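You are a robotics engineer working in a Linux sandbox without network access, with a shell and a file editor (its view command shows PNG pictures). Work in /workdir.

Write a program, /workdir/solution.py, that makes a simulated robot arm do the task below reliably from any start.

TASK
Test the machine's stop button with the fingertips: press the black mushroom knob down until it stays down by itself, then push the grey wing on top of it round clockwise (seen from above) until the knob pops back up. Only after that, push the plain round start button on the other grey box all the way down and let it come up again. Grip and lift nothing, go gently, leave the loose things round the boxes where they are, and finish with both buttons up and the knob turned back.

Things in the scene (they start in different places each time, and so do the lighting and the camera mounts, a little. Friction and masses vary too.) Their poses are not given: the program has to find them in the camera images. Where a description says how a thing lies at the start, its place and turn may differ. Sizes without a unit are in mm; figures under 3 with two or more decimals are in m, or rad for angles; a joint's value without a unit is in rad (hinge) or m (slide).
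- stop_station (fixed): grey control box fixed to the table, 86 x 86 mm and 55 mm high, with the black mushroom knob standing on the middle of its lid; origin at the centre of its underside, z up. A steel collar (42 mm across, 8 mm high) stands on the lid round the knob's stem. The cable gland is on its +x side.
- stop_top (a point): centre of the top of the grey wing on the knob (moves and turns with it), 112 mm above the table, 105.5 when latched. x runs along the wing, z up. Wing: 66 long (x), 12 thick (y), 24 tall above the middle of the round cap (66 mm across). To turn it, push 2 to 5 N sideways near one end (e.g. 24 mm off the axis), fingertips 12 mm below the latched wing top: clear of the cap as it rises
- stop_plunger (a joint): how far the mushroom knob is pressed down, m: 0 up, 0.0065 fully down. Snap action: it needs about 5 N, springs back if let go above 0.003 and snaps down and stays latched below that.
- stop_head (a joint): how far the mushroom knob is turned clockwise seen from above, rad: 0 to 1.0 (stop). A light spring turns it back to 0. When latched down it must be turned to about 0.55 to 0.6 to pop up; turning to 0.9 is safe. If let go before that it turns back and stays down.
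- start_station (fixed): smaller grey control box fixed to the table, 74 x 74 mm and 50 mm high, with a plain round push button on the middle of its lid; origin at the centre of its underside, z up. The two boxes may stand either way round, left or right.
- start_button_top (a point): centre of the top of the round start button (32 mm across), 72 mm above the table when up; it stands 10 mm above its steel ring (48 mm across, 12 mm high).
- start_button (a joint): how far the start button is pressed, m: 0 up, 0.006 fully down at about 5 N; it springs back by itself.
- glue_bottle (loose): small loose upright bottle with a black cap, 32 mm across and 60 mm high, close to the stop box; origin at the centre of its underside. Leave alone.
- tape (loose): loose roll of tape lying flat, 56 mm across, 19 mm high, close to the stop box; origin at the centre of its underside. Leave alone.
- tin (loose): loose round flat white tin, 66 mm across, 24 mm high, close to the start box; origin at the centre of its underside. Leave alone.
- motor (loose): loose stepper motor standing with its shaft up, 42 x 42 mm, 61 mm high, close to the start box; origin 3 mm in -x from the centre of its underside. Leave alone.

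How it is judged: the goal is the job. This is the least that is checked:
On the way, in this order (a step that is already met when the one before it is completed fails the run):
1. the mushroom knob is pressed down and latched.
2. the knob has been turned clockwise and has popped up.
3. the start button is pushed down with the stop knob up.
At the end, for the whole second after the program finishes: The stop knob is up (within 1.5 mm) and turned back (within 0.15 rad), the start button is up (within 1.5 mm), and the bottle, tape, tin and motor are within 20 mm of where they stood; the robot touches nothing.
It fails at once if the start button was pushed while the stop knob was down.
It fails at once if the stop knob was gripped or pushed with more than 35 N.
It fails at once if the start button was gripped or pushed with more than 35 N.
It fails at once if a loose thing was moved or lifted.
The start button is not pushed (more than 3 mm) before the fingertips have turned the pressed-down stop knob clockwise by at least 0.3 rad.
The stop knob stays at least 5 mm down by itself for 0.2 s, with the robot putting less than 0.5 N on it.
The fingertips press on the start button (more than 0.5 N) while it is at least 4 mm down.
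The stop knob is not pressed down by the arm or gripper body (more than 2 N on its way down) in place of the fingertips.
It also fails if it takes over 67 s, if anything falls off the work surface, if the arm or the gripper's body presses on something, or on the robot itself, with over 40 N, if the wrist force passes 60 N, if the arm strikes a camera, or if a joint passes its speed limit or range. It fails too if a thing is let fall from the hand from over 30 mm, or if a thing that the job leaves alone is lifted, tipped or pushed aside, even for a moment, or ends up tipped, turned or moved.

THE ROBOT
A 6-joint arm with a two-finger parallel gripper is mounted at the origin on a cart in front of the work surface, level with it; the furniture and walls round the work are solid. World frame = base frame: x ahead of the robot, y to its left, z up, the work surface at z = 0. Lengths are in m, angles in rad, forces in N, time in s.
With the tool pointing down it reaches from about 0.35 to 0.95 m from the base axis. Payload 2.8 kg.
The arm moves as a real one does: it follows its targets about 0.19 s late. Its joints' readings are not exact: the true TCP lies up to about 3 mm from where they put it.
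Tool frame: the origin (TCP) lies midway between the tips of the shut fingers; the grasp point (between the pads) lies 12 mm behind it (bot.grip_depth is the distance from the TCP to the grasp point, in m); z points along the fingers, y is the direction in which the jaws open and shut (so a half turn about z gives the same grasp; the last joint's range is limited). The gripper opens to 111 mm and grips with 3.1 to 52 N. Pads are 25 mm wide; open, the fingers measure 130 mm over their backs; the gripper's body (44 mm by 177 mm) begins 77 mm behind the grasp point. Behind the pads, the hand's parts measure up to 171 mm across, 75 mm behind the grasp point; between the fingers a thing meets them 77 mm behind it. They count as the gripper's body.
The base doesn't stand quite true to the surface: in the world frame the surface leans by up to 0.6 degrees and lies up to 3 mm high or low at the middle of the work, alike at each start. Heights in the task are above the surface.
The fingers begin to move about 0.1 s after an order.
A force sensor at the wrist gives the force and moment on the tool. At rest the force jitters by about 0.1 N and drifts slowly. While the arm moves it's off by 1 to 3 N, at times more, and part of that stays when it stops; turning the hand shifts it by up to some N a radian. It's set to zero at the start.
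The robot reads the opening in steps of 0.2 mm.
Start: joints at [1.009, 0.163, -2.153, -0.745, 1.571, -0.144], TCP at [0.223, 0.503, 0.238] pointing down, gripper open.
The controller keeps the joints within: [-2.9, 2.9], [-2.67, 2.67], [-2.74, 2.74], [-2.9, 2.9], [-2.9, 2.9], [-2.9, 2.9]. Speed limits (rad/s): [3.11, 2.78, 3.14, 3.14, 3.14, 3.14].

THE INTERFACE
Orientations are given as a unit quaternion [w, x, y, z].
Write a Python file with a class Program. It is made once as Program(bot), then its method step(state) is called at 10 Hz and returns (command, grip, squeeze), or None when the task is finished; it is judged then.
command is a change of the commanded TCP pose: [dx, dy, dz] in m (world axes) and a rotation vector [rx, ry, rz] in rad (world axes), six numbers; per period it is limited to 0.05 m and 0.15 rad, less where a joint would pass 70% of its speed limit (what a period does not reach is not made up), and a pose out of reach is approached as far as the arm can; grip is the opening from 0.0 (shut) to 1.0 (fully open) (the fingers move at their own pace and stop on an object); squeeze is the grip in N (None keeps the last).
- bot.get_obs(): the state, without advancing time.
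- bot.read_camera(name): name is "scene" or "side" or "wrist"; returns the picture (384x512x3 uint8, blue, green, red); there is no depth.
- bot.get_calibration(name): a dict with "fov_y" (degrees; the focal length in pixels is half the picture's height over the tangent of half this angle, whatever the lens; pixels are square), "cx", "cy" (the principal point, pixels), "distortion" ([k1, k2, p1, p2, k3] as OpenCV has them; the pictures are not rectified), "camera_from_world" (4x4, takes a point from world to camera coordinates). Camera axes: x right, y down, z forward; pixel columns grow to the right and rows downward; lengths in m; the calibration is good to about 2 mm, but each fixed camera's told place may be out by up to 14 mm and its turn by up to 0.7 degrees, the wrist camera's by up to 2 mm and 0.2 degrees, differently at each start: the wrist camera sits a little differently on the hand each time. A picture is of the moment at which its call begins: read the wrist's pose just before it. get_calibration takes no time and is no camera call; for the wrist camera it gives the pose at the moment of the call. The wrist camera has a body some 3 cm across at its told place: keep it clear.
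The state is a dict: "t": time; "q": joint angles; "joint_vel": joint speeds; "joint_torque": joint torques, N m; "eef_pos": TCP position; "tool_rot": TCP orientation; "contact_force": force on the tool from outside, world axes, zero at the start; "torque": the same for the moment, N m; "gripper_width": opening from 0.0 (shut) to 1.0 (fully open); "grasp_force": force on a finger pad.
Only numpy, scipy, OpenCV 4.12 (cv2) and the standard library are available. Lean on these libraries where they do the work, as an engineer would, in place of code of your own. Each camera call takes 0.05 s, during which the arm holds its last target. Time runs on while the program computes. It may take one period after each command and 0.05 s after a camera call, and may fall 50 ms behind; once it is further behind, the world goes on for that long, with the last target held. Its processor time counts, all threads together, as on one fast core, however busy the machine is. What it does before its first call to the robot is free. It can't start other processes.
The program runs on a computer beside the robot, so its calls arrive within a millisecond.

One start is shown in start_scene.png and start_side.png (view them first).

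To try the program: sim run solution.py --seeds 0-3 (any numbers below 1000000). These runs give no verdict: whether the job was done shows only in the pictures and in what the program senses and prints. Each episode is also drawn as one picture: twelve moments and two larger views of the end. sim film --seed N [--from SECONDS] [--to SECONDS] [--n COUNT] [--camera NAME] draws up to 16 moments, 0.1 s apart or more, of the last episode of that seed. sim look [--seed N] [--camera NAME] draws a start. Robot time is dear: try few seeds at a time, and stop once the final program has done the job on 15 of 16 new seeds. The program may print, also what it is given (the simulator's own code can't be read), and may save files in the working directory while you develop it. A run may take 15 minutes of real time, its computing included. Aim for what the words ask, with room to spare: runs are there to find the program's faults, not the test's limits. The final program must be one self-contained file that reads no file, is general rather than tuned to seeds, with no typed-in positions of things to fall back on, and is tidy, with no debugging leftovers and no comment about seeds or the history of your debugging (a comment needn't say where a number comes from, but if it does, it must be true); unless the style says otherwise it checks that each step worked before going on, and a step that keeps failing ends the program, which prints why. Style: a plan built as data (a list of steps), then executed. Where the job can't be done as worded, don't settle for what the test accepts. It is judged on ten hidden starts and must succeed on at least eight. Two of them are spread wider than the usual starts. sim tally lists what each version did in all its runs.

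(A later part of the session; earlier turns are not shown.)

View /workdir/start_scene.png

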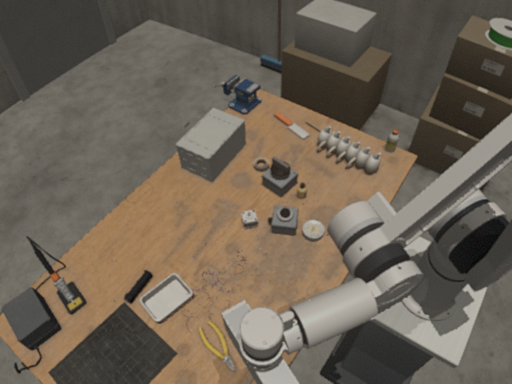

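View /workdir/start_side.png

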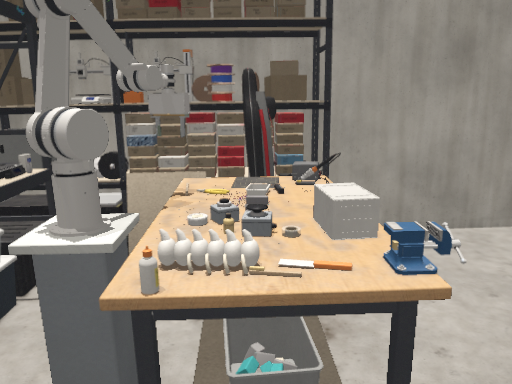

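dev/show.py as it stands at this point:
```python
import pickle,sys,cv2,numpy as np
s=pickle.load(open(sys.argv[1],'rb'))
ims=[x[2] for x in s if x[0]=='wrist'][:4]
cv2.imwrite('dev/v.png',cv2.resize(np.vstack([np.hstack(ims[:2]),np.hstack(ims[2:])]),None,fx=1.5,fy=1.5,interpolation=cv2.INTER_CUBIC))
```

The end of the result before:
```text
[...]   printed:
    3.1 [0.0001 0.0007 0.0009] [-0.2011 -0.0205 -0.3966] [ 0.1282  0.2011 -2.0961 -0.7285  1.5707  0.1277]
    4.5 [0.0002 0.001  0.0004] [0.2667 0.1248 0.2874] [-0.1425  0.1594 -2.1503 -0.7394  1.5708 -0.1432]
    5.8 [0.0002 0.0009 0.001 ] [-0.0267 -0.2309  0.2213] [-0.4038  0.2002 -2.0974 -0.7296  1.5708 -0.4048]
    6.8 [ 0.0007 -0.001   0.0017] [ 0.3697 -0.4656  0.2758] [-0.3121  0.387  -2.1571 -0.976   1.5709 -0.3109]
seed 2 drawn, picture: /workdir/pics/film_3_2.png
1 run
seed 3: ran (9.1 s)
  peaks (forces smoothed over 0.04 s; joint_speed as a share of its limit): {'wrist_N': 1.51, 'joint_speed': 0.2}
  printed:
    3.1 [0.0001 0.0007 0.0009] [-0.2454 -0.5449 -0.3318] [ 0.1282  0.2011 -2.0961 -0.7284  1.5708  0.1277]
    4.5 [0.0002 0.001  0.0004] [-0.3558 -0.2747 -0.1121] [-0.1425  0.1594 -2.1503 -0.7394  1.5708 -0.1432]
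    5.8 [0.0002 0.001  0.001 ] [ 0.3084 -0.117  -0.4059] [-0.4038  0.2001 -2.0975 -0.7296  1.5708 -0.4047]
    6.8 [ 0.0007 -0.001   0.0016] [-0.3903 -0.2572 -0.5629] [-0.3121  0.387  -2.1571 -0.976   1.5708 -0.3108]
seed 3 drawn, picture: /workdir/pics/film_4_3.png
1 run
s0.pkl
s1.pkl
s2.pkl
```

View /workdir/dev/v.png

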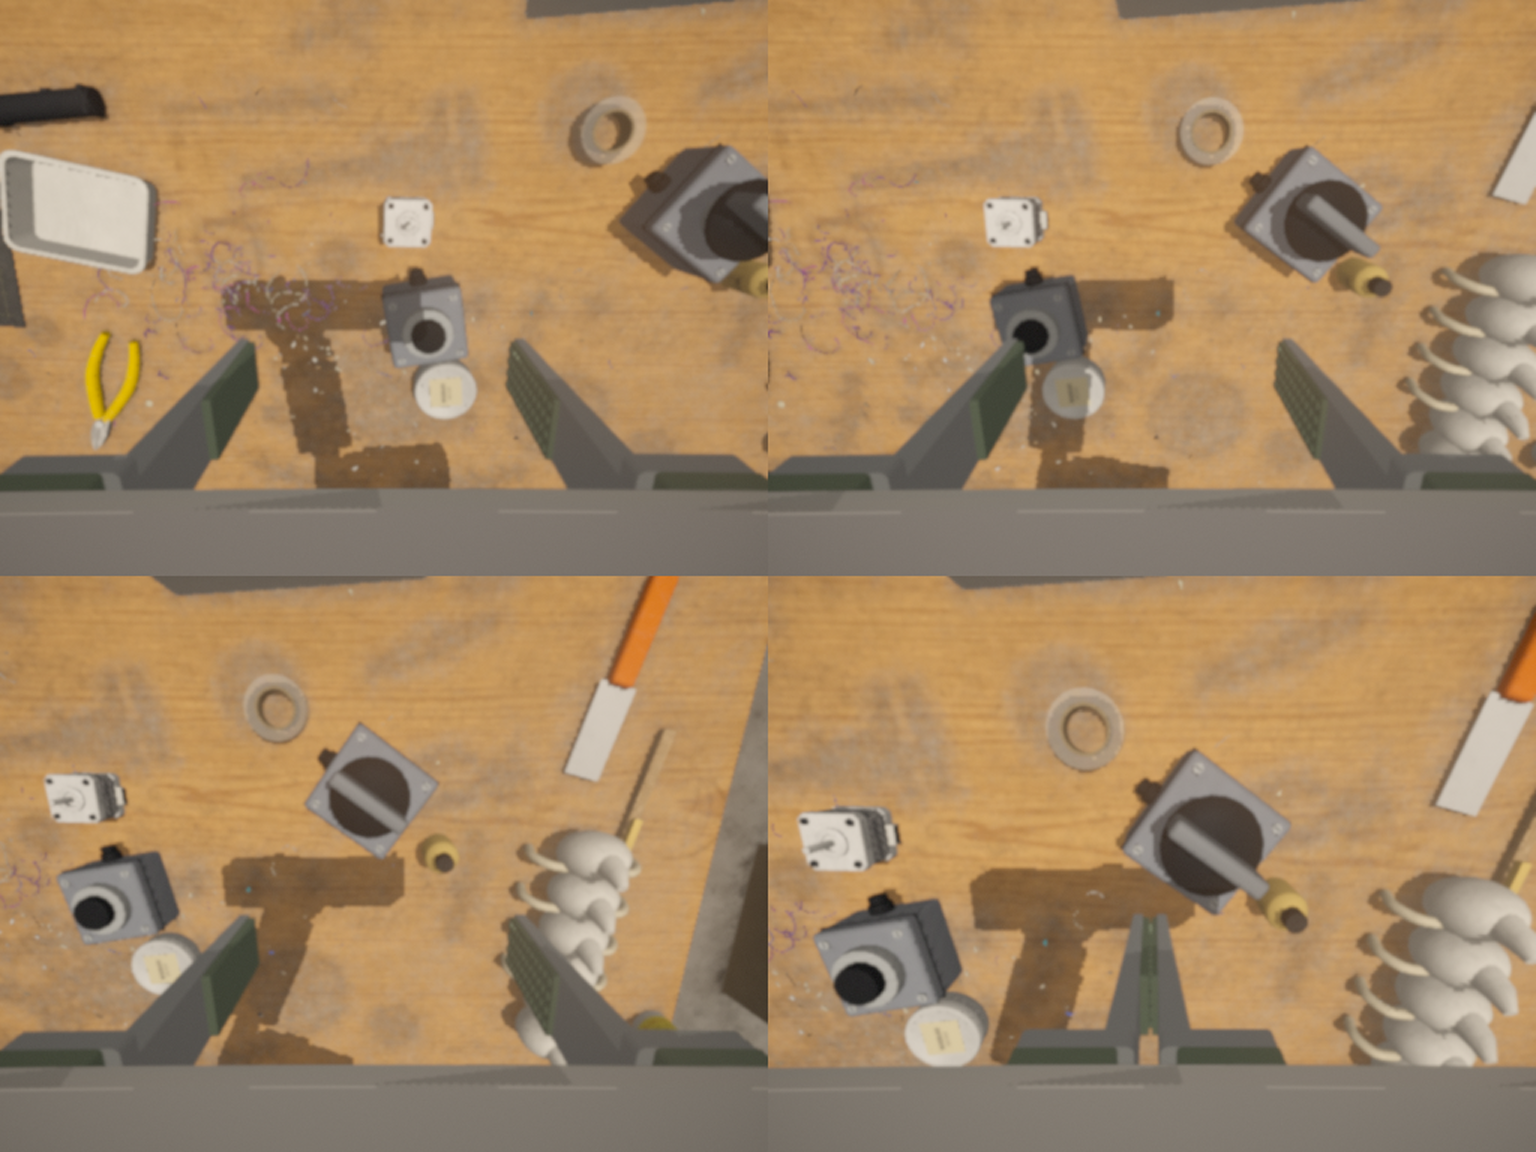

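```bash
cd /workdir; python3 dev/show.py data/s1.pkl; cp dev/v.png dev/v1.png; python3 dev/show.py data/s2.pkl
```

View /workdir/dev/v1.png

View /workdir/dev/v.png

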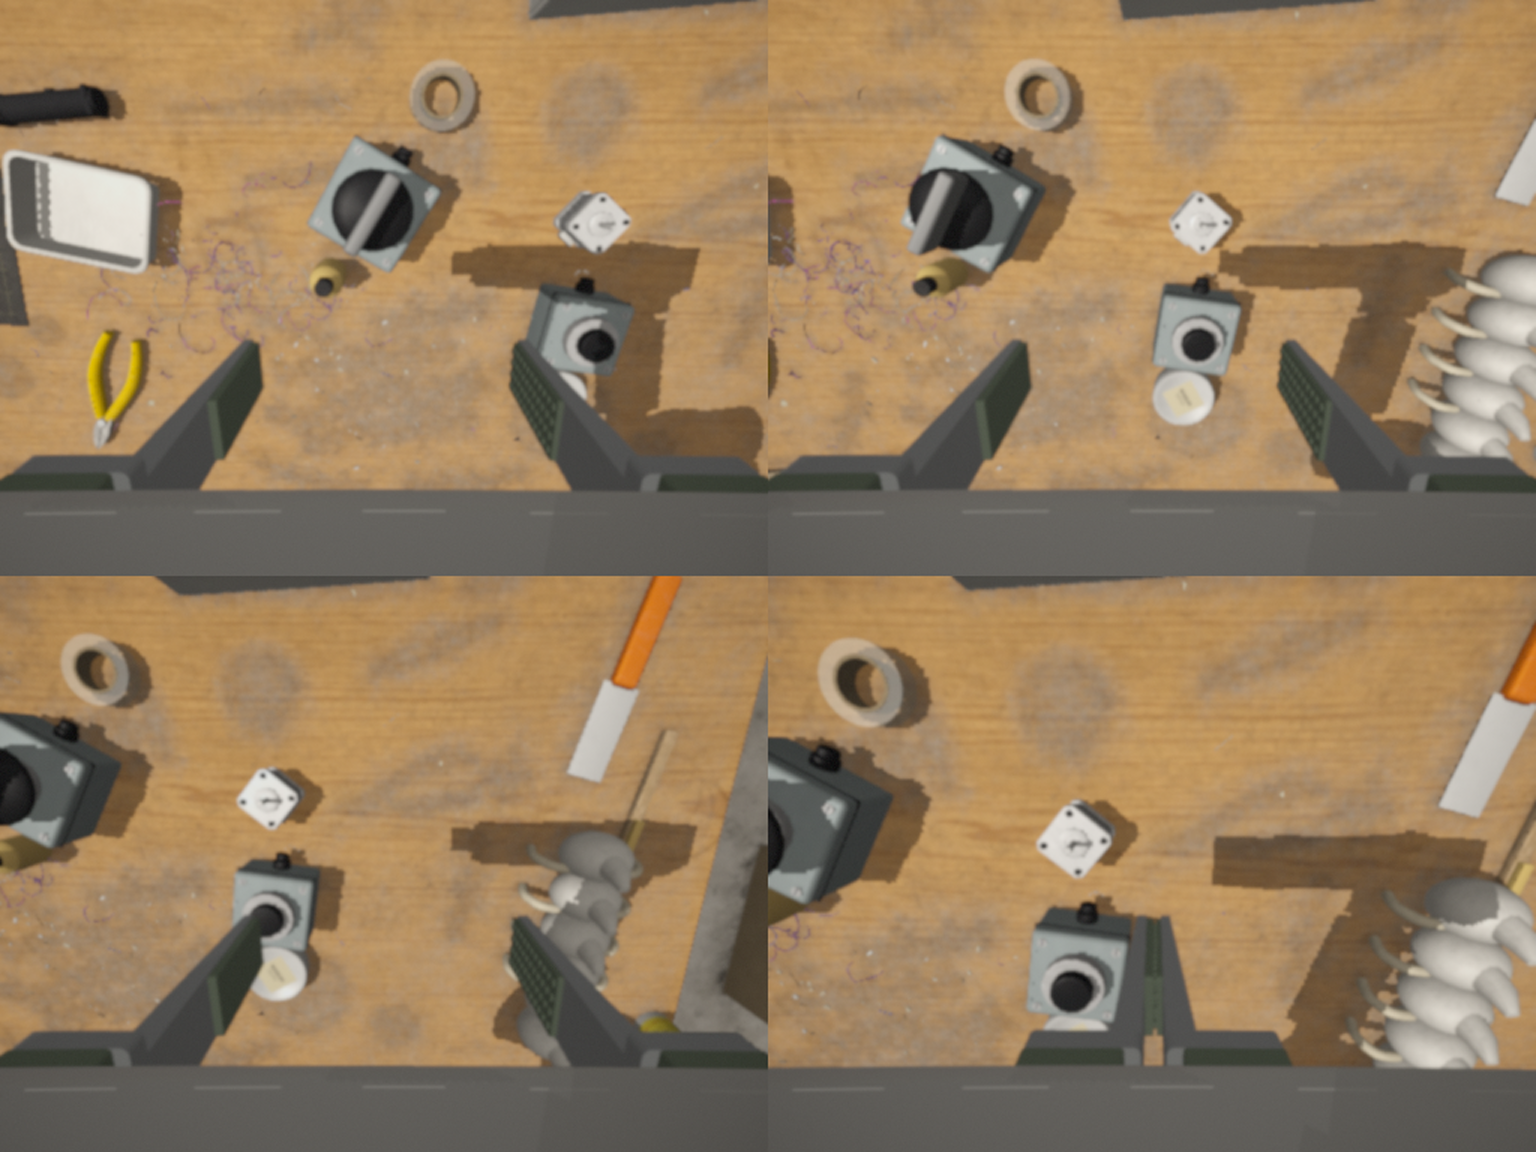

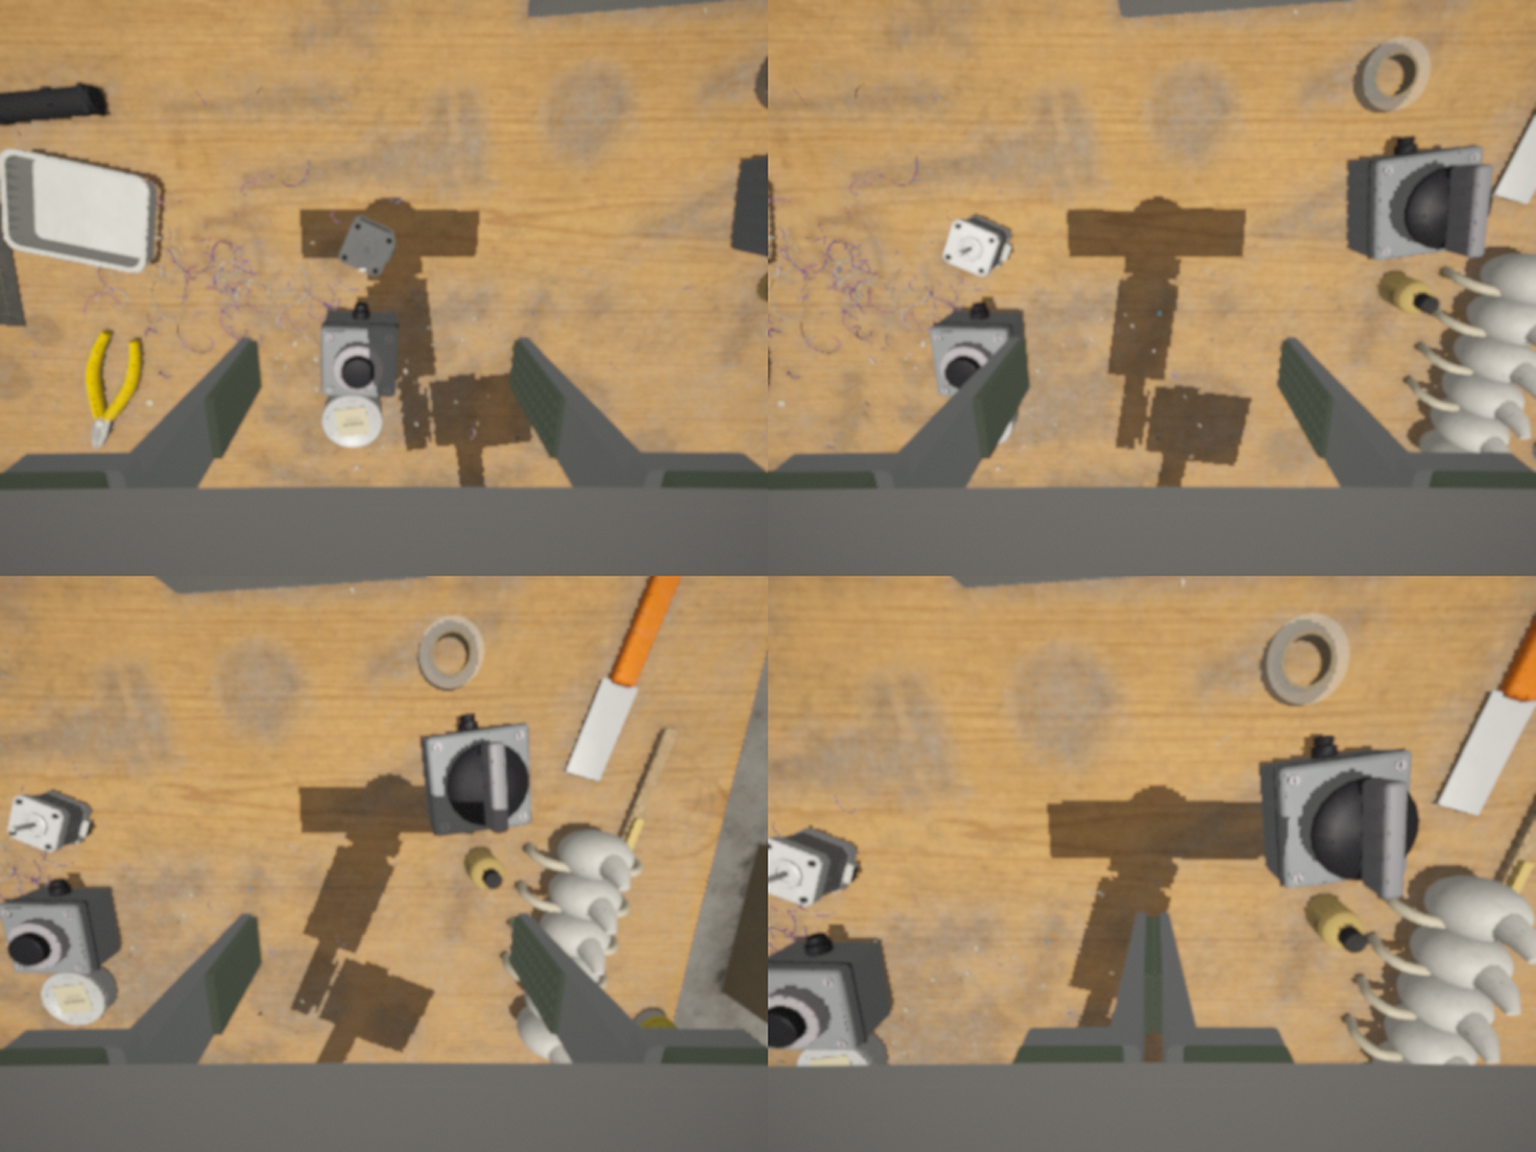

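```bash
cd /workdir; cat > dev/vis.py <<'E'
import numpy as np, cv2
from dataclasses import dataclass
from scipy.optimize import least_squares
from scipy.ndimage import map_coordinates
from scipy.spatial.transform import Rotation

def rot2(a):
    return np.array([[np.cos(a), -np.sin(a)], [np.sin(a), np.cos(a)]])

@dataclass
class Outline:
    points: np.ndarray
    normals: np.ndarray
    height: float
    dark: bool = False
    moving: bool = False

def circle(d, height, **kw):
    a = np.linspace(0, 2*np.pi, 48, endpoint=False)
    n = np.c_[np.cos(a), np.sin(a)]
    return Outline(n*d/2, n, height, **kw)

def rectangle(lx, ly, height, **kw):
    pts, nrm = [], []
    for k in range(4):
        half, length = (lx/2, ly) if k % 2 == 0 else (ly/2, lx)
        s = np.linspace(-0.4, 0.4, int(length/0.003))*length
        r = rot2(k*np.pi/2)
        pts.append(np.c_[np.full_like(s, half), s] @ r.T)
        nrm.append(np.tile(r[:, 0], (len(s), 1)))
    return Outline(np.vstack(pts), np.vstack(nrm), height, **kw)

STOP=[rectangle(.086,.086,.055), circle(.066,.080,dark=True,moving=True), rectangle(.066,.012,.112,moving=True)]
START=[rectangle(.074,.074,.050), circle(.048,.062), circle(.032,.072,dark=True)]

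class View:
    def __init__(s, cal, img):
        s.img=img
        h,w=img.shape[:2]
        f=h/2/np.tan(np.radians(cal['fov_y'])/2)
        s.K=np.array([[f,0,cal['cx']],[0,f,cal['cy']],[0,0,1]])
        s.dist=np.asarray(cal['distortion'],float)
        s.T=np.asarray(cal['camera_from_world'],float)
        s.log=np.log(img.astype(np.float32)+10)
        s.valid=np.ones((h,w),np.uint8); s.valid[300:]=0
        s.flat=cv2.undistort(s.log,s.K,s.dist)
    def project(s,p):
        return cv2.projectPoints(np.asarray(p,float).reshape(-1,3),cv2.Rodrigues(s.T[:3,:3])[0],s.T[:3,3],s.K,s.dist)[0][:,0]
    def ortho(s,img,z,org,cell,size,flags=cv2.INTER_LINEAR):
        H=s.K@s.T[:3]@np.array([[cell,0,org[0]],[0,cell,org[1]],[0,0,z],[0,0,1]])
        return cv2.warpPerspective(img,H,size,flags=flags|cv2.WARP_INVERSE_MAP)

ORG=(0.30,-0.42); CELL=0.002; SIZE=(250,420)
def fields(views,o):
    tot=np.zeros(SIZE[::-1]+(2,),np.float32); cnt=np.zeros(SIZE[::-1],np.float32)
    for v in views:
        im=cv2.GaussianBlur(v.ortho(v.flat,o.height,ORG,CELL,SIZE),(0,0),0.8)
        ok=cv2.erode(v.ortho(v.valid,o.height,ORG,CELL,SIZE,cv2.INTER_NEAREST),np.ones((9,9),np.uint8))
        gx=cv2.Sobel(im,-1,1,0,scale=1/8); gy=cv2.Sobel(im,-1,0,1,scale=1/8)
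        if o.dark:
            gx,gy=gx.mean(2),gy.mean(2); f=np.dstack([gx,gy])/np.sqrt(gx*gx+gy*gy+0.05**2)[...,None]
        else:
            xx,yy,xy=(gx*gx).mean(2),(gy*gy).mean(2),(gx*gy).mean(2)
            f=np.dstack([xx-yy,2*xy])/(xx+yy+0.04**2)[...,None]
        tot+=f*ok[...,None]; cnt+=ok
    return tot/np.maximum(cnt,1)[...,None]

def correlate(field,o,yaw):
    r=rot2(yaw); p=np.rint(o.points@r.T/CELL).astype(int); n=o.normals@r.T
    if not o.dark: n=np.c_[n[:,0]**2-n[:,1]**2,2*n[:,0]*n[:,1]]
    m=np.abs(p).max(); k=np.zeros((2*m+1,2*m+1,2),np.float32); np.add.at(k,(p[:,1]+m,p[:,0]+m),n/len(n))
    return sum(cv2.filter2D(field[...,i],-1,k[...,i],borderType=cv2.BORDER_CONSTANT) for i in range(2))

def search(views,model):
    fs=[fields(views,o) for o in model]
    yaws=np.radians(np.arange(-90,90,6))
    sc=np.array([sum(correlate(f,o,y) for f,o in zip(fs,model))/len(model) for y in yaws])
    return sc,yaws
E
cat > dev/t1.py <<'E'
import sys,pickle,time; sys.path.insert(0,'dev')
from vis import *
cv2.setNumThreads(1)
out=[]
for k in range(3):
    s=pickle.load(open(f'data/s{k}.pkl','rb'))
    vs=[View(c,im) for n,c,im,st in s if n=='wrist'][:3]
    for m in (STOP,START):
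        t=time.process_time(); sc,yaws=search(vs,m); t=time.process_time()-t
        b=sc.max(0); out.append(b.copy()); r=[]
        for i in range(3):
            y,x=np.unravel_index(b.argmax(),b.shape); r.append((round(ORG[0]+x*CELL,3),round(ORG[1]+y*CELL,3),round(float(np.degrees(yaws[sc[:,y,x].argmax()]))),round(float(b[y,x]),2))); cv2.circle(b,(int(x),int(y)),20,0,-1)
        print(k,round(t,2),[tuple(map(float,a)) for a in r])
E
python3 dev/t1.py
```

```text
0 2.35 [(0.592, -0.134, 54.0, 0.79), (0.466, 0.384, -6.0, 0.31), (0.664, 0.382, -84.0, 0.3)]
0 2.51 [(0.488, 0.112, -78.0, 0.64), (0.58, -0.122, -42.0, 0.32), (0.516, -0.274, -84.0, 0.25)]
1 2.51 [(0.602, 0.162, -30.0, 0.8), (0.61, 0.392, -12.0, 0.36), (0.664, 0.376, -84.0, 0.34)]
1 2.46 [(0.48, -0.038, -12.0, 0.65), (0.594, 0.146, -12.0, 0.36), (0.548, -0.39, -48.0, 0.34)]
2 2.43 [(0.604, -0.226, 6.0, 0.72), (0.466, 0.384, -6.0, 0.32), (0.592, -0.324, -6.0, 0.3)]
2 2.5 [(0.454, 0.178, -90.0, 0.61), (0.618, -0.218, -12.0, 0.34), (0.516, -0.274, -84.0, 0.28)]
```

```bash
cd /workdir; cat > dev/p2.py <<'E'
import numpy as np,pickle,cv2,time,os
np.set_printoptions(precision=4,suppress=True)
from scipy.spatial.transform import Rotation as R
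def down(yaw): return R.from_euler('z',yaw)*R.from_euler('x',np.pi)
def U(a): return np.array([np.cos(a),np.sin(a),0])
Z=np.array([0,0,1.])
class Program:
    def __init__(s,bot):
        s.bot=bot; s.st=bot.get_obs(); s.p=s.st['eef_pos'].copy(); s.r=R.from_quat(s.st['tool_rot'],scalar_first=True); s.g=0.0
        s.shots=[]; s.log=[]; s.tag=''; s.gen=s.run()
    def to(s,p,yaw):
        c=np.r_[p-s.p,(down(yaw)*s.r.inv()).as_rotvec()]; s.p=np.array(p); s.r=down(yaw); s.yaw=yaw; yield c
    def move(s,p,yaw,v=0.3):
        p=np.array(p); dp=p-s.p; dr=(down(yaw)*s.r.inv()).as_rotvec()
        n=int(np.ceil(max(np.linalg.norm(dp)/v,np.linalg.norm(dr)/1.2,.2)*15))
        u=np.linspace(0,1,n+1); u=u*u*(3-2*u)
        for d in np.diff(u): yield np.r_[dp*d,dr*d]
        s.p=p; s.r=down(yaw); s.yaw=yaw
        for i in range(6): yield np.zeros(6)
    def shot(s,n='wrist'):
        c=s.bot.get_calibration(n); im=s.bot.read_camera(n); s.shots.append((n,c,im,s.st))
    def press(s,tag,zmin):
        s.tag=tag; f0=s.st['contact_force'].copy()
        while (s.st['contact_force']-f0)[2]<10 and s.p[2]>zmin: yield from s.to(s.p-Z*0.0004,s.yaw)
        for i in range(5): yield np.zeros(6)
        s.zb=s.st['eef_pos'][2]
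        for i in range(14): yield from s.to(s.p+Z*0.001,s.yaw)
        s.tag=''
    def run(s):
        c=np.array([.592,-.134,0]); psi=np.radians(54); b=np.array([.488,.112,0]); yaw=psi-np.pi/2
        yield from s.move(b-.084*U(0)+.15*Z,0); s.shot()
        yield from s.move(c-.084*U(yaw)+.15*Z,yaw); s.shot()
        ob=c+.07*U(psi)+.14*Z
        yield from s.move(ob,yaw); s.shot()
        yield from s.move(c+.14*Z,yaw)
        yield from s.move(c+.120*Z,yaw)
        yield from s.press('stop',.098)
        yield from s.move(ob,yaw); s.shot()
        def arc(a,z): return c+.025*U(psi-a)+.0175*U(psi-a+np.pi/2)+z*Z
        yield from s.move(arc(-.2,.13),yaw+.2)
        yield from s.move(arc(-.2,s.zb-.012),yaw+.2,.05)
        s.tag='turn'; f0=s.st['contact_force'].copy(); a=-.2
        while a<.8 and np.linalg.norm(s.st['contact_force']-f0)<12:
            a+=.025; yield from s.to(arc(a,s.zb-.012),yaw-a)
        for i in range(6): yield np.zeros(6)
        s.shot()
        while a>-.2:
            a-=.05; yield from s.to(arc(a,s.zb-.012),yaw-a)
        s.tag=''
        yield from s.move(arc(-.2,.14),yaw+.2)
        yield from s.move(ob,yaw); s.shot()
        yield from s.move(b+.14*Z,0)
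        yield from s.move(b+.08*Z,0)
        yield from s.press('start',.058)
        yield from s.move(b+.14*Z,0)
        pickle.dump(s.shots,open(f'data/c0.pkl','wb')); pickle.dump(s.log,open(f'data/l0.pkl','wb'))
    def step(s,st):
        s.st=st; s.log.append((s.tag,st,s.p.copy(),s.r.as_euler('xyz')[2]))
        c=next(s.gen,None)
        return None if c is None else (c,s.g,20)
E
sim run dev/p2.py --seeds 1
python3 - <<'E'
import pickle,cv2,numpy as np
np.set_printoptions(precision=2,suppress=True,linewidth=200)
s=pickle.load(open('data/c0.pkl','rb')); ims=[x[2] for x in s]
cv2.imwrite('dev/v.png',cv2.resize(np.vstack([np.hstack(ims[:3]),np.hstack(ims[3:6])]),None,fx=1.3,fy=1.3,interpolation=cv2.INTER_CUBIC))
for tag,st,p,y in pickle.load(open('data/l0.pkl','rb')):
    if tag: print(tag,round(st['t'],1),'cmdz %.1f z %.1f'%(p[2]*1e3,st['eef_pos'][2]*1e3),(st['eef_pos']-p)[:2]*1e3,'yaw %.2f'%y,st['contact_force'],round(st['grasp_force'],1))
E
```

View /workdir/dev/v.png

```text
seed 1: ran (36.4 s)
  peaks (forces smoothed over 0.04 s; joint_speed as a share of its limit): {'wrist_N': 30.77, 'joint_speed': 0.27}
seed 1 drawn, picture: /workdir/pics/film_5_1.png
1 run
stop 8.0 cmdz 119.6 z 120.4 [0.2 0.3] yaw -0.63 [-0.25  0.3   0.14] 0.0
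stop 8.1 cmdz 119.2 z 120.5 [0.31 0.24] yaw -0.63 [-0.51  0.66  0.05] 0.0
stop 8.2 cmdz 118.8 z 120.7 [0.52 0.19] yaw -0.63 [-0.25  0.24  0.36] 0.0
stop 8.2 cmdz 118.4 z 121.0 [0.74 0.11] yaw -0.63 [-0.59  0.36  0.09] 0.0
stop 8.3 cmdz 118.0 z 120.9 [0.93 0.07] yaw -0.63 [-0.54  0.26  0.33] 0.0
stop 8.4 cmdz 117.6 z 119.5 [0.22 0.28] yaw -0.63 [-0.05  0.5  -0.35] 0.0
stop 8.6 cmdz 117.2 z 118.4 [-0.02  0.4 ] yaw -0.63 [-0.49  0.58  0.24] 0.0
stop 8.7 cmdz 116.8 z 118.0 [0.04 0.37] yaw -0.63 [-0.62  0.41  0.06] 0.0
stop 8.8 cmdz 116.4 z 117.7 [0.13 0.33] yaw -0.63 [-0.32  0.28  0.25] 0.0
stop 8.8 cmdz 116.0 z 117.3 [0.22 0.31] yaw -0.63 [-0.42  0.28  0.19] 0.0
stop 8.9 cmdz 115.6 z 117.0 [0.29 0.28] yaw -0.63 [-0.63  0.36  0.08] 0.0
stop 9.1 cmdz 115.2 z 116.6 [0.33 0.25] yaw -0.63 [-0.34  0.29  0.01] 0.0
stop 9.2 cmdz 114.8 z 116.3 [0.45 0.22] yaw -0.63 [-0.3   0.28  0.4 ] 0.0
stop 9.2 cmdz 114.4 z 115.9 [0.52 0.21] yaw -0.63 [-0.11  0.42  0.33] 0.0
stop 9.3 cmdz 114.0 z 115.2 [0.05 0.4 ] yaw -0.63 [-0.73  0.06  0.2 ] 0.0
stop 9.4 cmdz 113.6 z 114.7 [-0.06  0.4 ] yaw -0.63 [-0.57  0.29  0.26] 0.0
stop 9.6 cmdz 113.2 z 114.4 [0.02 0.4 ] yaw -0.63 [-0.25  0.51  0.25] 0.0
stop 9.7 cmdz 112.8 z 114.1 [0.13 0.35] yaw -0.63 [-0.3   0.13  0.24] 0.0
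stop 9.8 cmdz 112.4 z 113.7 [0.18 0.27] yaw -0.63 [-0.38  0.34  0.67] 0.0
stop 9.8 cmdz 112.0 z 113.4 [0.26 0.29] yaw -0.63 [-0.68  0.28  0.5 ] 0.0
stop 9.9 cmdz 111.6 z 113.0 [0.36 0.25] yaw -0.63 [-0.75  0.27  0.09] 0.0
stop 10.1 cmdz 111.2 z 112.6 [0.39 0.21] yaw -0.63 [-0.36  0.48  0.52] 0.0
stop 10.2 cmdz 110.8 z 112.3 [0.51 0.17] yaw -0.63 [-0.43  0.21  0.47] 0.0
stop 10.2 cmdz 110.4 z 112.1 [0.58 0.19] yaw -0.63 [-0.51  0.44  4.72] 2.2
stop 10.3 cmdz 110.0 z 111.9 [0.57 0.19] yaw -0.63 [-0.72  0.35  5.02] 2.3
stop 10.4 cmdz 109.6 z 111.3 [0.47 0.23] yaw -0.63 [0.09 0.48 4.35] 1.8
stop 10.6 cmdz 109.2 z 110.7 [0.32 0.22] yaw -0.63 [ 1.   -0.15  2.56] 1.3
stop 10.7 cmdz 108.8 z 110.0 [0.2 0.3] yaw -0.63 [ 1.14 -0.17  1.63] 0.7
stop 10.8 cmdz 108.4 z 109.3 [-0.1   0.43] yaw -0.63 [0.2  0.31 0.3 ] 0.2
stop 10.8 cmdz 108.0 z 108.7 [-0.31  0.49] yaw -0.63 [-0.43  0.57  0.29] 0.0
stop 10.9 cmdz 107.6 z 108.5 [-0.15  0.45] yaw -0.63 [-0.01  0.51  0.37] 0.0
stop 11.1 cmdz 107.2 z 108.3 [-0.01  0.41] yaw -0.63 [-0.3   0.44  0.26] 0.0
stop 11.2 cmdz 106.8 z 108.0 [0.09 0.38] yaw -0.63 [-0.09  0.33 -0.25] 0.0
stop 11.2 cmdz 106.4 z 107.7 [0.2  0.29] yaw -0.63 [-0.11  0.31  0.23] 0.0
stop 11.3 cmdz 106.0 z 107.3 [0.24 0.29] yaw -0.63 [ 0.02  0.4  -0.08] 0.0
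stop 11.4 cmdz 105.6 z 107.0 [0.32 0.25] yaw -0.63 [-0.08  0.04 -0.01] 0.0
stop 11.6 cmdz 105.2 z 106.6 [0.38 0.23] yaw -0.63 [-0.07  0.13  0.34] 0.0
stop 11.7 cmdz 104.8 z 106.3 [0.44 0.18] yaw -0.63 [-0.2   0.01  0.04] 0.0
stop 11.8 cmdz 104.4 z 106.0 [0.53 0.2 ] yaw -0.63 [0.21 0.12 0.33] 0.0
stop 11.8 cmdz 104.0 z 105.6 [0.35 0.23] yaw -0.63 [-0.82  0.28  3.68] 1.6
stop 11.9 cmdz 103.6 z 105.5 [0.54 0.21] yaw -0.63 [-2.04  0.9   7.42] 3.6
stop 12.1 cmdz 103.2 z 105.4 [0.8  0.16] yaw -0.63 [-3.39  1.55 10.26] 5.1
stop 12.2 cmdz 103.2 z 105.3 [0.95 0.07] yaw -0.63 [-4.94  2.4  13.17] 6.7
stop 12.2 cmdz 103.2 z 105.3 [ 1.11 -0.01] yaw -0.63 [-5.59  2.85 14.86] 7.4
stop 12.3 cmdz 103.2 z 105.3 [ 1.1  -0.03] yaw -0.63 [-5.82  2.6  14.98] 7.4
stop 12.4 cmdz 103.2 z 105.3 [1.14 0.01] yaw -0.63 [-5.92  2.65 15.11] 7.4
stop 12.6 cmdz 103.2 z 105.3 [ 1.13 -0.  ] yaw -0.63 [-6.03  2.79 15.02] 7.4
stop 12.7 cmdz 104.2 z 105.3 [ 1.14 -0.01] yaw -0.63 [-6.01  2.91 15.16] 7.4
stop 12.8 cmdz 105.2 z 105.3 [ 1.12 -0.01] yaw -0.63 [-6.15  2.73 14.93] 7.4
stop 12.8 cmdz 106.2 z 105.3 [1.13 0.02] yaw -0.63 [-5.89  2.98 15.2 ] 7.4
stop 12.9 cmdz 107.2 z 105.3 [1.15 0.02] yaw -0.63 [-6.22  2.91 15.4 ] 7.4
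stop 13.1 cmdz 108.2 z 105.3 [1.15 0.01] yaw -0.63 [-6.19  2.73 15.14] 7.4
stop 13.2 cmdz 109.2 z 105.4 [0.95 0.09] yaw -0.63 [-4.8   2.37 12.99] 6.3
stop 13.2 cmdz 110.2 z 105.6 [0.3  0.27] yaw -0.63 [-0.25  0.74  2.68] 1.2
stop 13.3 cmdz 111.2 z 105.7 [-0.61  0.59] yaw -0.63 [ 0.07  0.23 -0.2 ] 0.0
stop 13.4 cmdz 112.2 z 107.5 [-0.96  0.7 ] yaw -0.63 [-0.52 -0.49  0.23] 0.0
stop 13.6 cmdz 113.2 z 110.0 [-0.94  0.71] yaw -0.63 [-0.3  0.5  0.4] 0.0
stop 13.7 cmdz 114.2 z 111.8 [-0.99  0.72] yaw -0.63 [ 0.08  0.27 -0.32] 0.0
stop 13.8 cmdz 115.2 z 112.8 [-1.27  0.84] yaw -0.63 [-0.01  0.24  0.02] 0.0
stop 13.8 cmdz 116.2 z 113.6 [-1.54  0.9 ] yaw -0.63 [-0.1   0.59 -0.83] 0.0
stop 13.9 cmdz 117.2 z 114.5 [-1.64  1.01] yaw -0.63 [-0.82  0.62 -0.52] 0.0
turn 17.8 cmdz 93.3 z 94.3 [-0.33  0.21] yaw -0.45 [-0.6   0.38  0.03] 0.0
turn 17.9 cmdz 93.3 z 93.9 [-1.19  0.2 ] yaw -0.48 [0.08 0.72 0.15] 0.0
turn 18.0 cmdz 93.3 z 93.1 [-2.24  0.15] yaw -0.50 [-0.57  0.33  0.3 ] 0.0
turn 18.1 cmdz 93.3 z 92.5 [-3.22  0.16] yaw -0.53 [0.23 0.27 0.16] 0.0
turn 18.2 cmdz 93.3 z 92.5 [-3.55 -0.03] yaw -0.55 [0.05 0.28 0.48] 0.0
turn 18.3 cmdz 93.3 z 93.8 [-1.98 -0.8 ] yaw -0.58 [ 0.06  0.8  -0.04] 0.0
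turn 18.4 cmdz 93.3 z 94.0 [-1.59 -1.19] yaw -0.60 [ 0.24 -0.09 -0.08] 0.0
turn 18.5 cmdz 93.3 z 94.0 [-1.56 -1.43] yaw -0.63 [-1.04  0.41  0.6 ] 0.0
turn 18.6 cmdz 93.3 z 94.0 [-1.51 -1.67] yaw -0.65 [-0.89  0.38 -0.03] 0.0
turn 18.7 cmdz 93.3 z 93.9 [-1.48 -1.49] yaw -0.68 [-0.25 -0.26  0.34] 0.0
turn 18.8 cmdz 93.3 z 93.9 [-1.3 -0.6] yaw -0.70 [-0.71  0.3   0.09] 0.2
turn 18.9 cmdz 93.3 z 93.9 [-1.25  0.01] yaw -0.73 [-0.86 -0.3   0.66] 0.2
turn 19.0 cmdz 93.3 z 93.9 [-1.19  0.29] yaw -0.75 [-1.16  0.31 -0.37] 0.2
turn 19.1 cmdz 93.3 z 93.9 [-1.14  0.45] yaw -0.78 [-1.    0.37 -0.35] 0.2
turn 19.2 cmdz 93.3 z 93.9 [-1.12  0.55] yaw -0.80 [-1.44 -0.08  0.11] 0.2
turn 19.3 cmdz 93.3 z 93.9 [-1.14  0.63] yaw -0.83 [-0.89  0.05 -0.66] 0.2
turn 19.4 cmdz 93.3 z 93.9 [-1.12  0.68] yaw -0.85 [-0.48 -0.26 -0.22] 0.3
turn 19.5 cmdz 93.3 z 93.9 [-1.08  0.72] yaw -0.88 [-1.6   0.84  0.85] 0.5
turn 19.6 cmdz 93.3 z 93.9 [-1.08  0.78] yaw -0.90 [-2.31  0.61  1.5 ] 0.7
turn 19.7 cmdz 93.3 z 93.9 [-1.05  0.84] yaw -0.93 [-3.42  0.45  2.15] 1.0
turn 19.8 cmdz 93.3 z 93.9 [-1.05  0.87] yaw -0.95 [-2.29  0.75  2.31] 1.3
turn 19.9 cmdz 93.3 z 94.1 [-0.93  0.9 ] yaw -0.98 [-3.23  2.1   2.57] 1.4
turn 20.0 cmdz 93.3 z 94.1 [-0.86  1.  ] yaw -1.00 [-3.06  2.24  3.02] 1.5
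turn 20.1 cmdz 93.3 z 94.1 [-0.79  1.05] yaw -1.03 [-3.01  3.02  2.6 ] 1.5
turn 20.2 cmdz 93.3 z 94.1 [-0.78  1.14] yaw -1.05 [-2.43  3.63  3.76] 1.5
turn 20.3 cmdz 93.3 z 94.0 [-0.81  1.29] yaw -1.08 [-2.34  2.84  2.67] 1.5
turn 20.4 cmdz 93.3 z 94.0 [-0.79  1.42] yaw -1.10 [-2.28  2.81  2.67] 1.5
turn 20.5 cmdz 93.3 z 94.0 [-0.73  1.57] yaw -1.13 [-1.59  3.09  2.74] 1.4
turn 20.6 cmdz 93.3 z 94.0 [-0.76  1.66] yaw -1.15 [-2.04  2.87  3.07] 1.5
turn 20.7 cmdz 93.3 z 94.0 [-0.73  1.81] yaw -1.18 [-0.97  2.96  3.59] 1.4
turn 20.8 cmdz 93.3 z 93.9 [-0.7   2.04] yaw -1.20 [-1.7   2.34  2.83] 1.4
turn 20.9 cmdz 93.3 z 93.9 [-0.68  2.28] yaw -1.23 [-2.01  1.41  2.11] 1.3
turn 21.0 cmdz 93.3 z 93.9 [-0.63  2.49] yaw -1.25 [-1.58  3.1   2.66] 1.2
turn 21.1 cmdz 93.3 z 93.9 [-0.56  2.65] yaw -1.28 [-1.35  2.47  2.5 ] 1.2
turn 21.2 cmdz 93.3 z 93.9 [-0.52  2.91] yaw -1.30 [-1.51  2.94  1.69] 1.1
turn 21.3 cmdz 93.3 z 93.8 [-0.52  3.24] yaw -1.33 [-1.31  2.53  2.33] 1.1
turn 21.4 cmdz 93.3 z 94.0 [-0.37  2.86] yaw -1.35 [-0.74  3.21  3.18] 1.5
turn 21.5 cmdz 93.3 z 94.2 [-0.31  2.22] yaw -1.38 [0.38 3.79 1.4 ] 1.4
turn 21.6 cmdz 93.3 z 94.0 [-0.55  1.77] yaw -1.40 [-0.05  2.63  1.32] 1.2
turn 21.7 cmdz 93.3 z 93.9 [-0.7   1.45] yaw -1.43 [0.51 2.67 1.88] 1.0
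turn 21.8 cmdz 93.3 z 93.9 [-0.24  0.75] yaw -1.43 [0.85 3.01 1.79] 0.9
turn 21.9 cmdz 93.3 z 93.8 [0.02 0.34] yaw -1.43 [-0.07  2.42  1.61] 0.9
turn 22.0 cmdz 93.3 z 93.9 [0.13 0.29] yaw -1.43 [0.16 2.36 1.19] 0.9
turn 22.1 cmdz 93.3 z 93.9 [0.14 0.28] yaw -1.43 [0.35 2.53 1.11] 0.9
turn 22.2 cmdz 93.3 z 93.9 [0.16 0.28] yaw -1.43 [0.17 2.27 1.29] 0.8
turn 22.3 cmdz 93.3 z 93.9 [0.16 0.26] yaw -1.43 [0.24 2.42 1.09] 0.8
turn 22.4 cmdz 93.3 z 93.9 [ 1.25 -0.82] yaw -1.38 [0.29 2.28 0.88] 0.8
turn 22.6 cmdz 93.3 z 93.9 [ 2.32 -1.9 ] yaw -1.33 [-1.1   1.35  0.54] 0.4
turn 22.6 cmdz 93.3 z 93.8 [ 3.48 -2.87] yaw -1.28 [-1.79  0.55  0.78] 0.4
turn 22.8 cmdz 93.3 z 93.8 [ 4.57 -3.73] yaw -1.23 [-0.12  0.82  1.06] 0.5
turn 22.9 cmdz 93.3 z 92.4 [ 3.96 -3.92] yaw -1.18 [0.56 2.24 1.13] 0.6
turn 22.9 cmdz 93.3 z 90.7 [ 2.97 -4.02] yaw -1.13 [0.46 2.03 2.3 ] 0.5
turn 23.1 cmdz 93.3 z 89.8 [ 2.74 -4.25] yaw -1.08 [-0.29  2.29  0.75] 0.7
turn 23.1 cmdz 93.3 z 89.0 [ 2.49 -4.36] yaw -1.03 [-0.38  1.67  0.88] 0.7
turn 23.2 cmdz 93.3 z 89.0 [ 2.47 -4.47] yaw -0.98 [0.21 2.49 0.16] 0.9
turn 23.4 cmdz 93.3 z 89.0 [ 2.46 -4.5 ] yaw -0.93 [-0.96  2.06  0.42] 0.8
turn 23.4 cmdz 93.3 z 89.0 [ 2.51 -4.51] yaw -0.88 [-0.21  2.9   0.41] 0.8
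turn 23.6 cmdz 93.3 z 89.1 [ 2.57 -4.43] yaw -0.83 [0.07 2.44 0.26] 0.7
turn 23.6 cmdz 93.3 z 89.1 [ 2.58 -4.25] yaw -0.78 [-1.37  1.94  0.23] 0.6
turn 23.8 cmdz 93.3 z 89.1 [ 2.59 -4.04] yaw -0.73 [-0.62  0.84  0.17] 0.4
turn 23.9 cmdz 93.3 z 89.1 [ 2.64 -3.73] yaw -0.68 [-0.79 -0.08  0.19] 0.2
turn 23.9 cmdz 93.3 z 89.1 [ 2.68 -3.34] yaw -0.63 [-0.63  1.38  0.08] 0.2
turn 24.1 cmdz 93.3 z 89.1 [ 2.75 -2.87] yaw -0.58 [-0.65  0.78 -0.  ] 0.1
turn 24.1 cmdz 93.3 z 89.1 [ 2.86 -2.34] yaw -0.53 [-0.91  0.46  0.73] 0.1
turn 24.2 cmdz 93.3 z 89.1 [ 2.98 -1.69] yaw -0.48 [ 0.26 -0.18  1.14] 0.0
turn 24.4 cmdz 93.3 z 89.2 [ 3.11 -1.  ] yaw -0.43 [-0.17 -1.44  0.15] 0.0
turn 24.4 cmdz 93.3 z 89.2 [ 3.19 -0.28] yaw -0.38 [-0.01 -0.21  0.69] 0.0
start 29.2 cmdz 79.6 z 81.5 [0.78 0.54] yaw 0.00 [-0.2   0.34 -0.02] 0.0
start 29.3 cmdz 79.2 z 81.0 [0.69 0.5 ] yaw 0.00 [-0.36  0.22 -0.15] 0.0
start 29.4 cmdz 78.8 z 80.5 [0.65 0.53] yaw 0.00 [-0.28  0.54 -0.09] 0.0
start 29.5 cmdz 78.4 z 79.7 [-0.08  0.5 ] yaw 0.00 [-0.33  0.46 -0.16] 0.0
start 29.6 cmdz 78.0 z 79.2 [-0.12  0.46] yaw 0.00 [0.21 0.23 0.38] 0.0
start 29.7 cmdz 77.6 z 78.7 [-0.13  0.5 ] yaw 0.00 [ 0.02  0.3  -0.03] 0.0
start 29.8 cmdz 77.2 z 78.4 [-0.05  0.43] yaw 0.00 [-0.31  0.02  0.08] 0.0
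start 29.9 cmdz 76.8 z 78.0 [-0.09  0.5 ] yaw 0.00 [-0.15  0.08  0.01] 0.0
start 30.0 cmdz 76.4 z 77.6 [-0.07  0.47] yaw 0.00 [ 0.09  0.25 -0.09] 0.0
start 30.1 cmdz 76.0 z 77.2 [0.   0.49] yaw 0.00 [-0.51  0.19  0.22] 0.0
start 30.2 cmdz 75.6 z 76.8 [0.04 0.49] yaw 0.00 [-0.46  0.15 -0.08] 0.0
start 30.3 cmdz 75.2 z 76.4 [0.04 0.48] yaw 0.00 [-0.1   0.36  0.28] 0.0
start 30.4 cmdz 74.8 z 76.1 [0.08 0.48] yaw 0.00 [-0.06  0.62 -0.08] 0.0
start 30.5 cmdz 74.4 z 75.7 [0.09 0.49] yaw 0.00 [-0.04  0.42  0.17] 0.0
start 30.6 cmdz 74.0 z 75.3 [0.15 0.5 ] yaw 0.00 [0.15 0.52 0.1 ] 0.0
start 30.7 cmdz 73.6 z 74.9 [0.19 0.5 ] yaw 0.00 [-1.4   0.55  1.39] 0.7
start 30.8 cmdz 73.2 z 74.5 [0.18 0.51] yaw 0.00 [-1.71  0.25  2.02] 0.8
start 30.9 cmdz 72.8 z 74.1 [0.17 0.49] yaw 0.00 [-2.07  0.22  2.11] 0.9
start 31.0 cmdz 72.4 z 73.7 [0.2  0.49] yaw 0.00 [-2.19  0.18  2.22] 1.0
start 31.1 cmdz 72.0 z 73.3 [0.18 0.52] yaw 0.00 [-2.3   0.29  2.24] 1.2
start 31.2 cmdz 71.6 z 72.9 [0.24 0.5 ] yaw 0.00 [-2.77  0.72  2.83] 1.3
start 31.3 cmdz 71.2 z 72.6 [0.29 0.47] yaw 0.00 [-2.73  0.86  2.99] 1.4
start 31.4 cmdz 70.8 z 72.2 [0.29 0.48] yaw 0.00 [-3.21  0.87  3.28] 1.5
start 31.5 cmdz 70.4 z 71.7 [0.28 0.48] yaw 0.00 [-3.62  0.89  3.7 ] 1.6
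start 31.6 cmdz 70.0 z 71.4 [0.3  0.46] yaw 0.00 [-3.88  0.93  3.44] 1.7
start 31.7 cmdz 69.6 z 71.0 [0.32 0.49] yaw 0.00 [-4.47  0.89  4.04] 1.8
start 31.8 cmdz 69.2 z 70.6 [0.36 0.43] yaw 0.00 [-3.95  1.68  4.04] 1.9
start 31.9 cmdz 68.8 z 70.2 [0.37 0.44] yaw 0.00 [-4.06  1.46  4.06] 2.1
start 32.0 cmdz 68.4 z 69.8 [0.36 0.43] yaw 0.00 [-4.18  1.74  4.53] 2.2
start 32.1 cmdz 68.0 z 69.4 [0.41 0.42] yaw 0.00 [-4.46  1.88  4.36] 2.3
start 32.2 cmdz 67.6 z 69.0 [0.42 0.46] yaw 0.00 [-5.28  1.82  6.41] 3.2
start 32.3 cmdz 67.2 z 68.8 [0.47 0.45] yaw 0.00 [-14.11   1.16  16.95] 8.4
start 32.4 cmdz 67.2 z 68.8 [0.51 0.47] yaw 0.00 [-15.95   1.1   21.95] 10.9
start 32.5 cmdz 67.2 z 68.7 [0.57 0.47] yaw 0.00 [-17.74   1.02  24.89] 12.3
start 32.6 cmdz 67.2 z 68.7 [0.55 0.47] yaw 0.00 [-18.09   0.97  25.2 ] 12.5
start 32.7 cmdz 67.2 z 68.7 [0.55 0.45] yaw 0.00 [-18.23   1.09  25.43] 12.5
start 32.8 cmdz 67.2 z 68.7 [0.53 0.46] yaw 0.00 [-18.22   1.07  25.5 ] 12.5
start 32.9 cmdz 68.2 z 68.7 [0.54 0.48] yaw 0.00 [-18.2    1.2   25.27] 12.5
start 33.0 cmdz 69.2 z 68.7 [0.53 0.44] yaw 0.00 [-18.24   0.97  25.53] 12.5
start 33.1 cmdz 70.2 z 68.7 [0.55 0.5 ] yaw 0.00 [-18.27   1.18  25.4 ] 12.5
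start 33.2 cmdz 71.2 z 68.7 [0.56 0.48] yaw 0.00 [-18.11   0.86  25.42] 12.5
start 33.3 cmdz 72.2 z 69.0 [0.4  0.45] yaw 0.00 [-7.27  1.8  10.82] 5.1
start 33.4 cmdz 73.2 z 69.7 [0.3  0.45] yaw 0.00 [-1.58  1.88  4.14] 2.2
start 33.5 cmdz 74.2 z 70.6 [0.12 0.36] yaw 0.00 [2.24 2.12 4.  ] 1.9
start 33.6 cmdz 75.2 z 72.3 [-0.08  0.17] yaw 0.00 [1.66 1.35 2.62] 1.4
start 33.7 cmdz 76.2 z 74.1 [-0.15  0.16] yaw 0.00 [1.41 1.37 2.12] 0.9
start 33.8 cmdz 77.2 z 75.4 [-0.38  0.15] yaw 0.00 [ 0.14  0.13 -0.03] 0.0
start 33.9 cmdz 78.2 z 76.4 [-0.54  0.11] yaw 0.00 [-0.35  0.08 -0.07] 0.0
start 34.0 cmdz 79.2 z 77.4 [-0.6   0.15] yaw 0.00 [-0.09 -0.53  0.01] 0.0
start 34.1 cmdz 80.2 z 78.5 [-0.62  0.11] yaw 0.00 [-0.43  0.18 -0.4 ] 0.0
start 34.2 cmdz 81.2 z 79.5 [-0.69  0.12] yaw 0.00 [-0.52 -0.08 -0.27] 0.0
```

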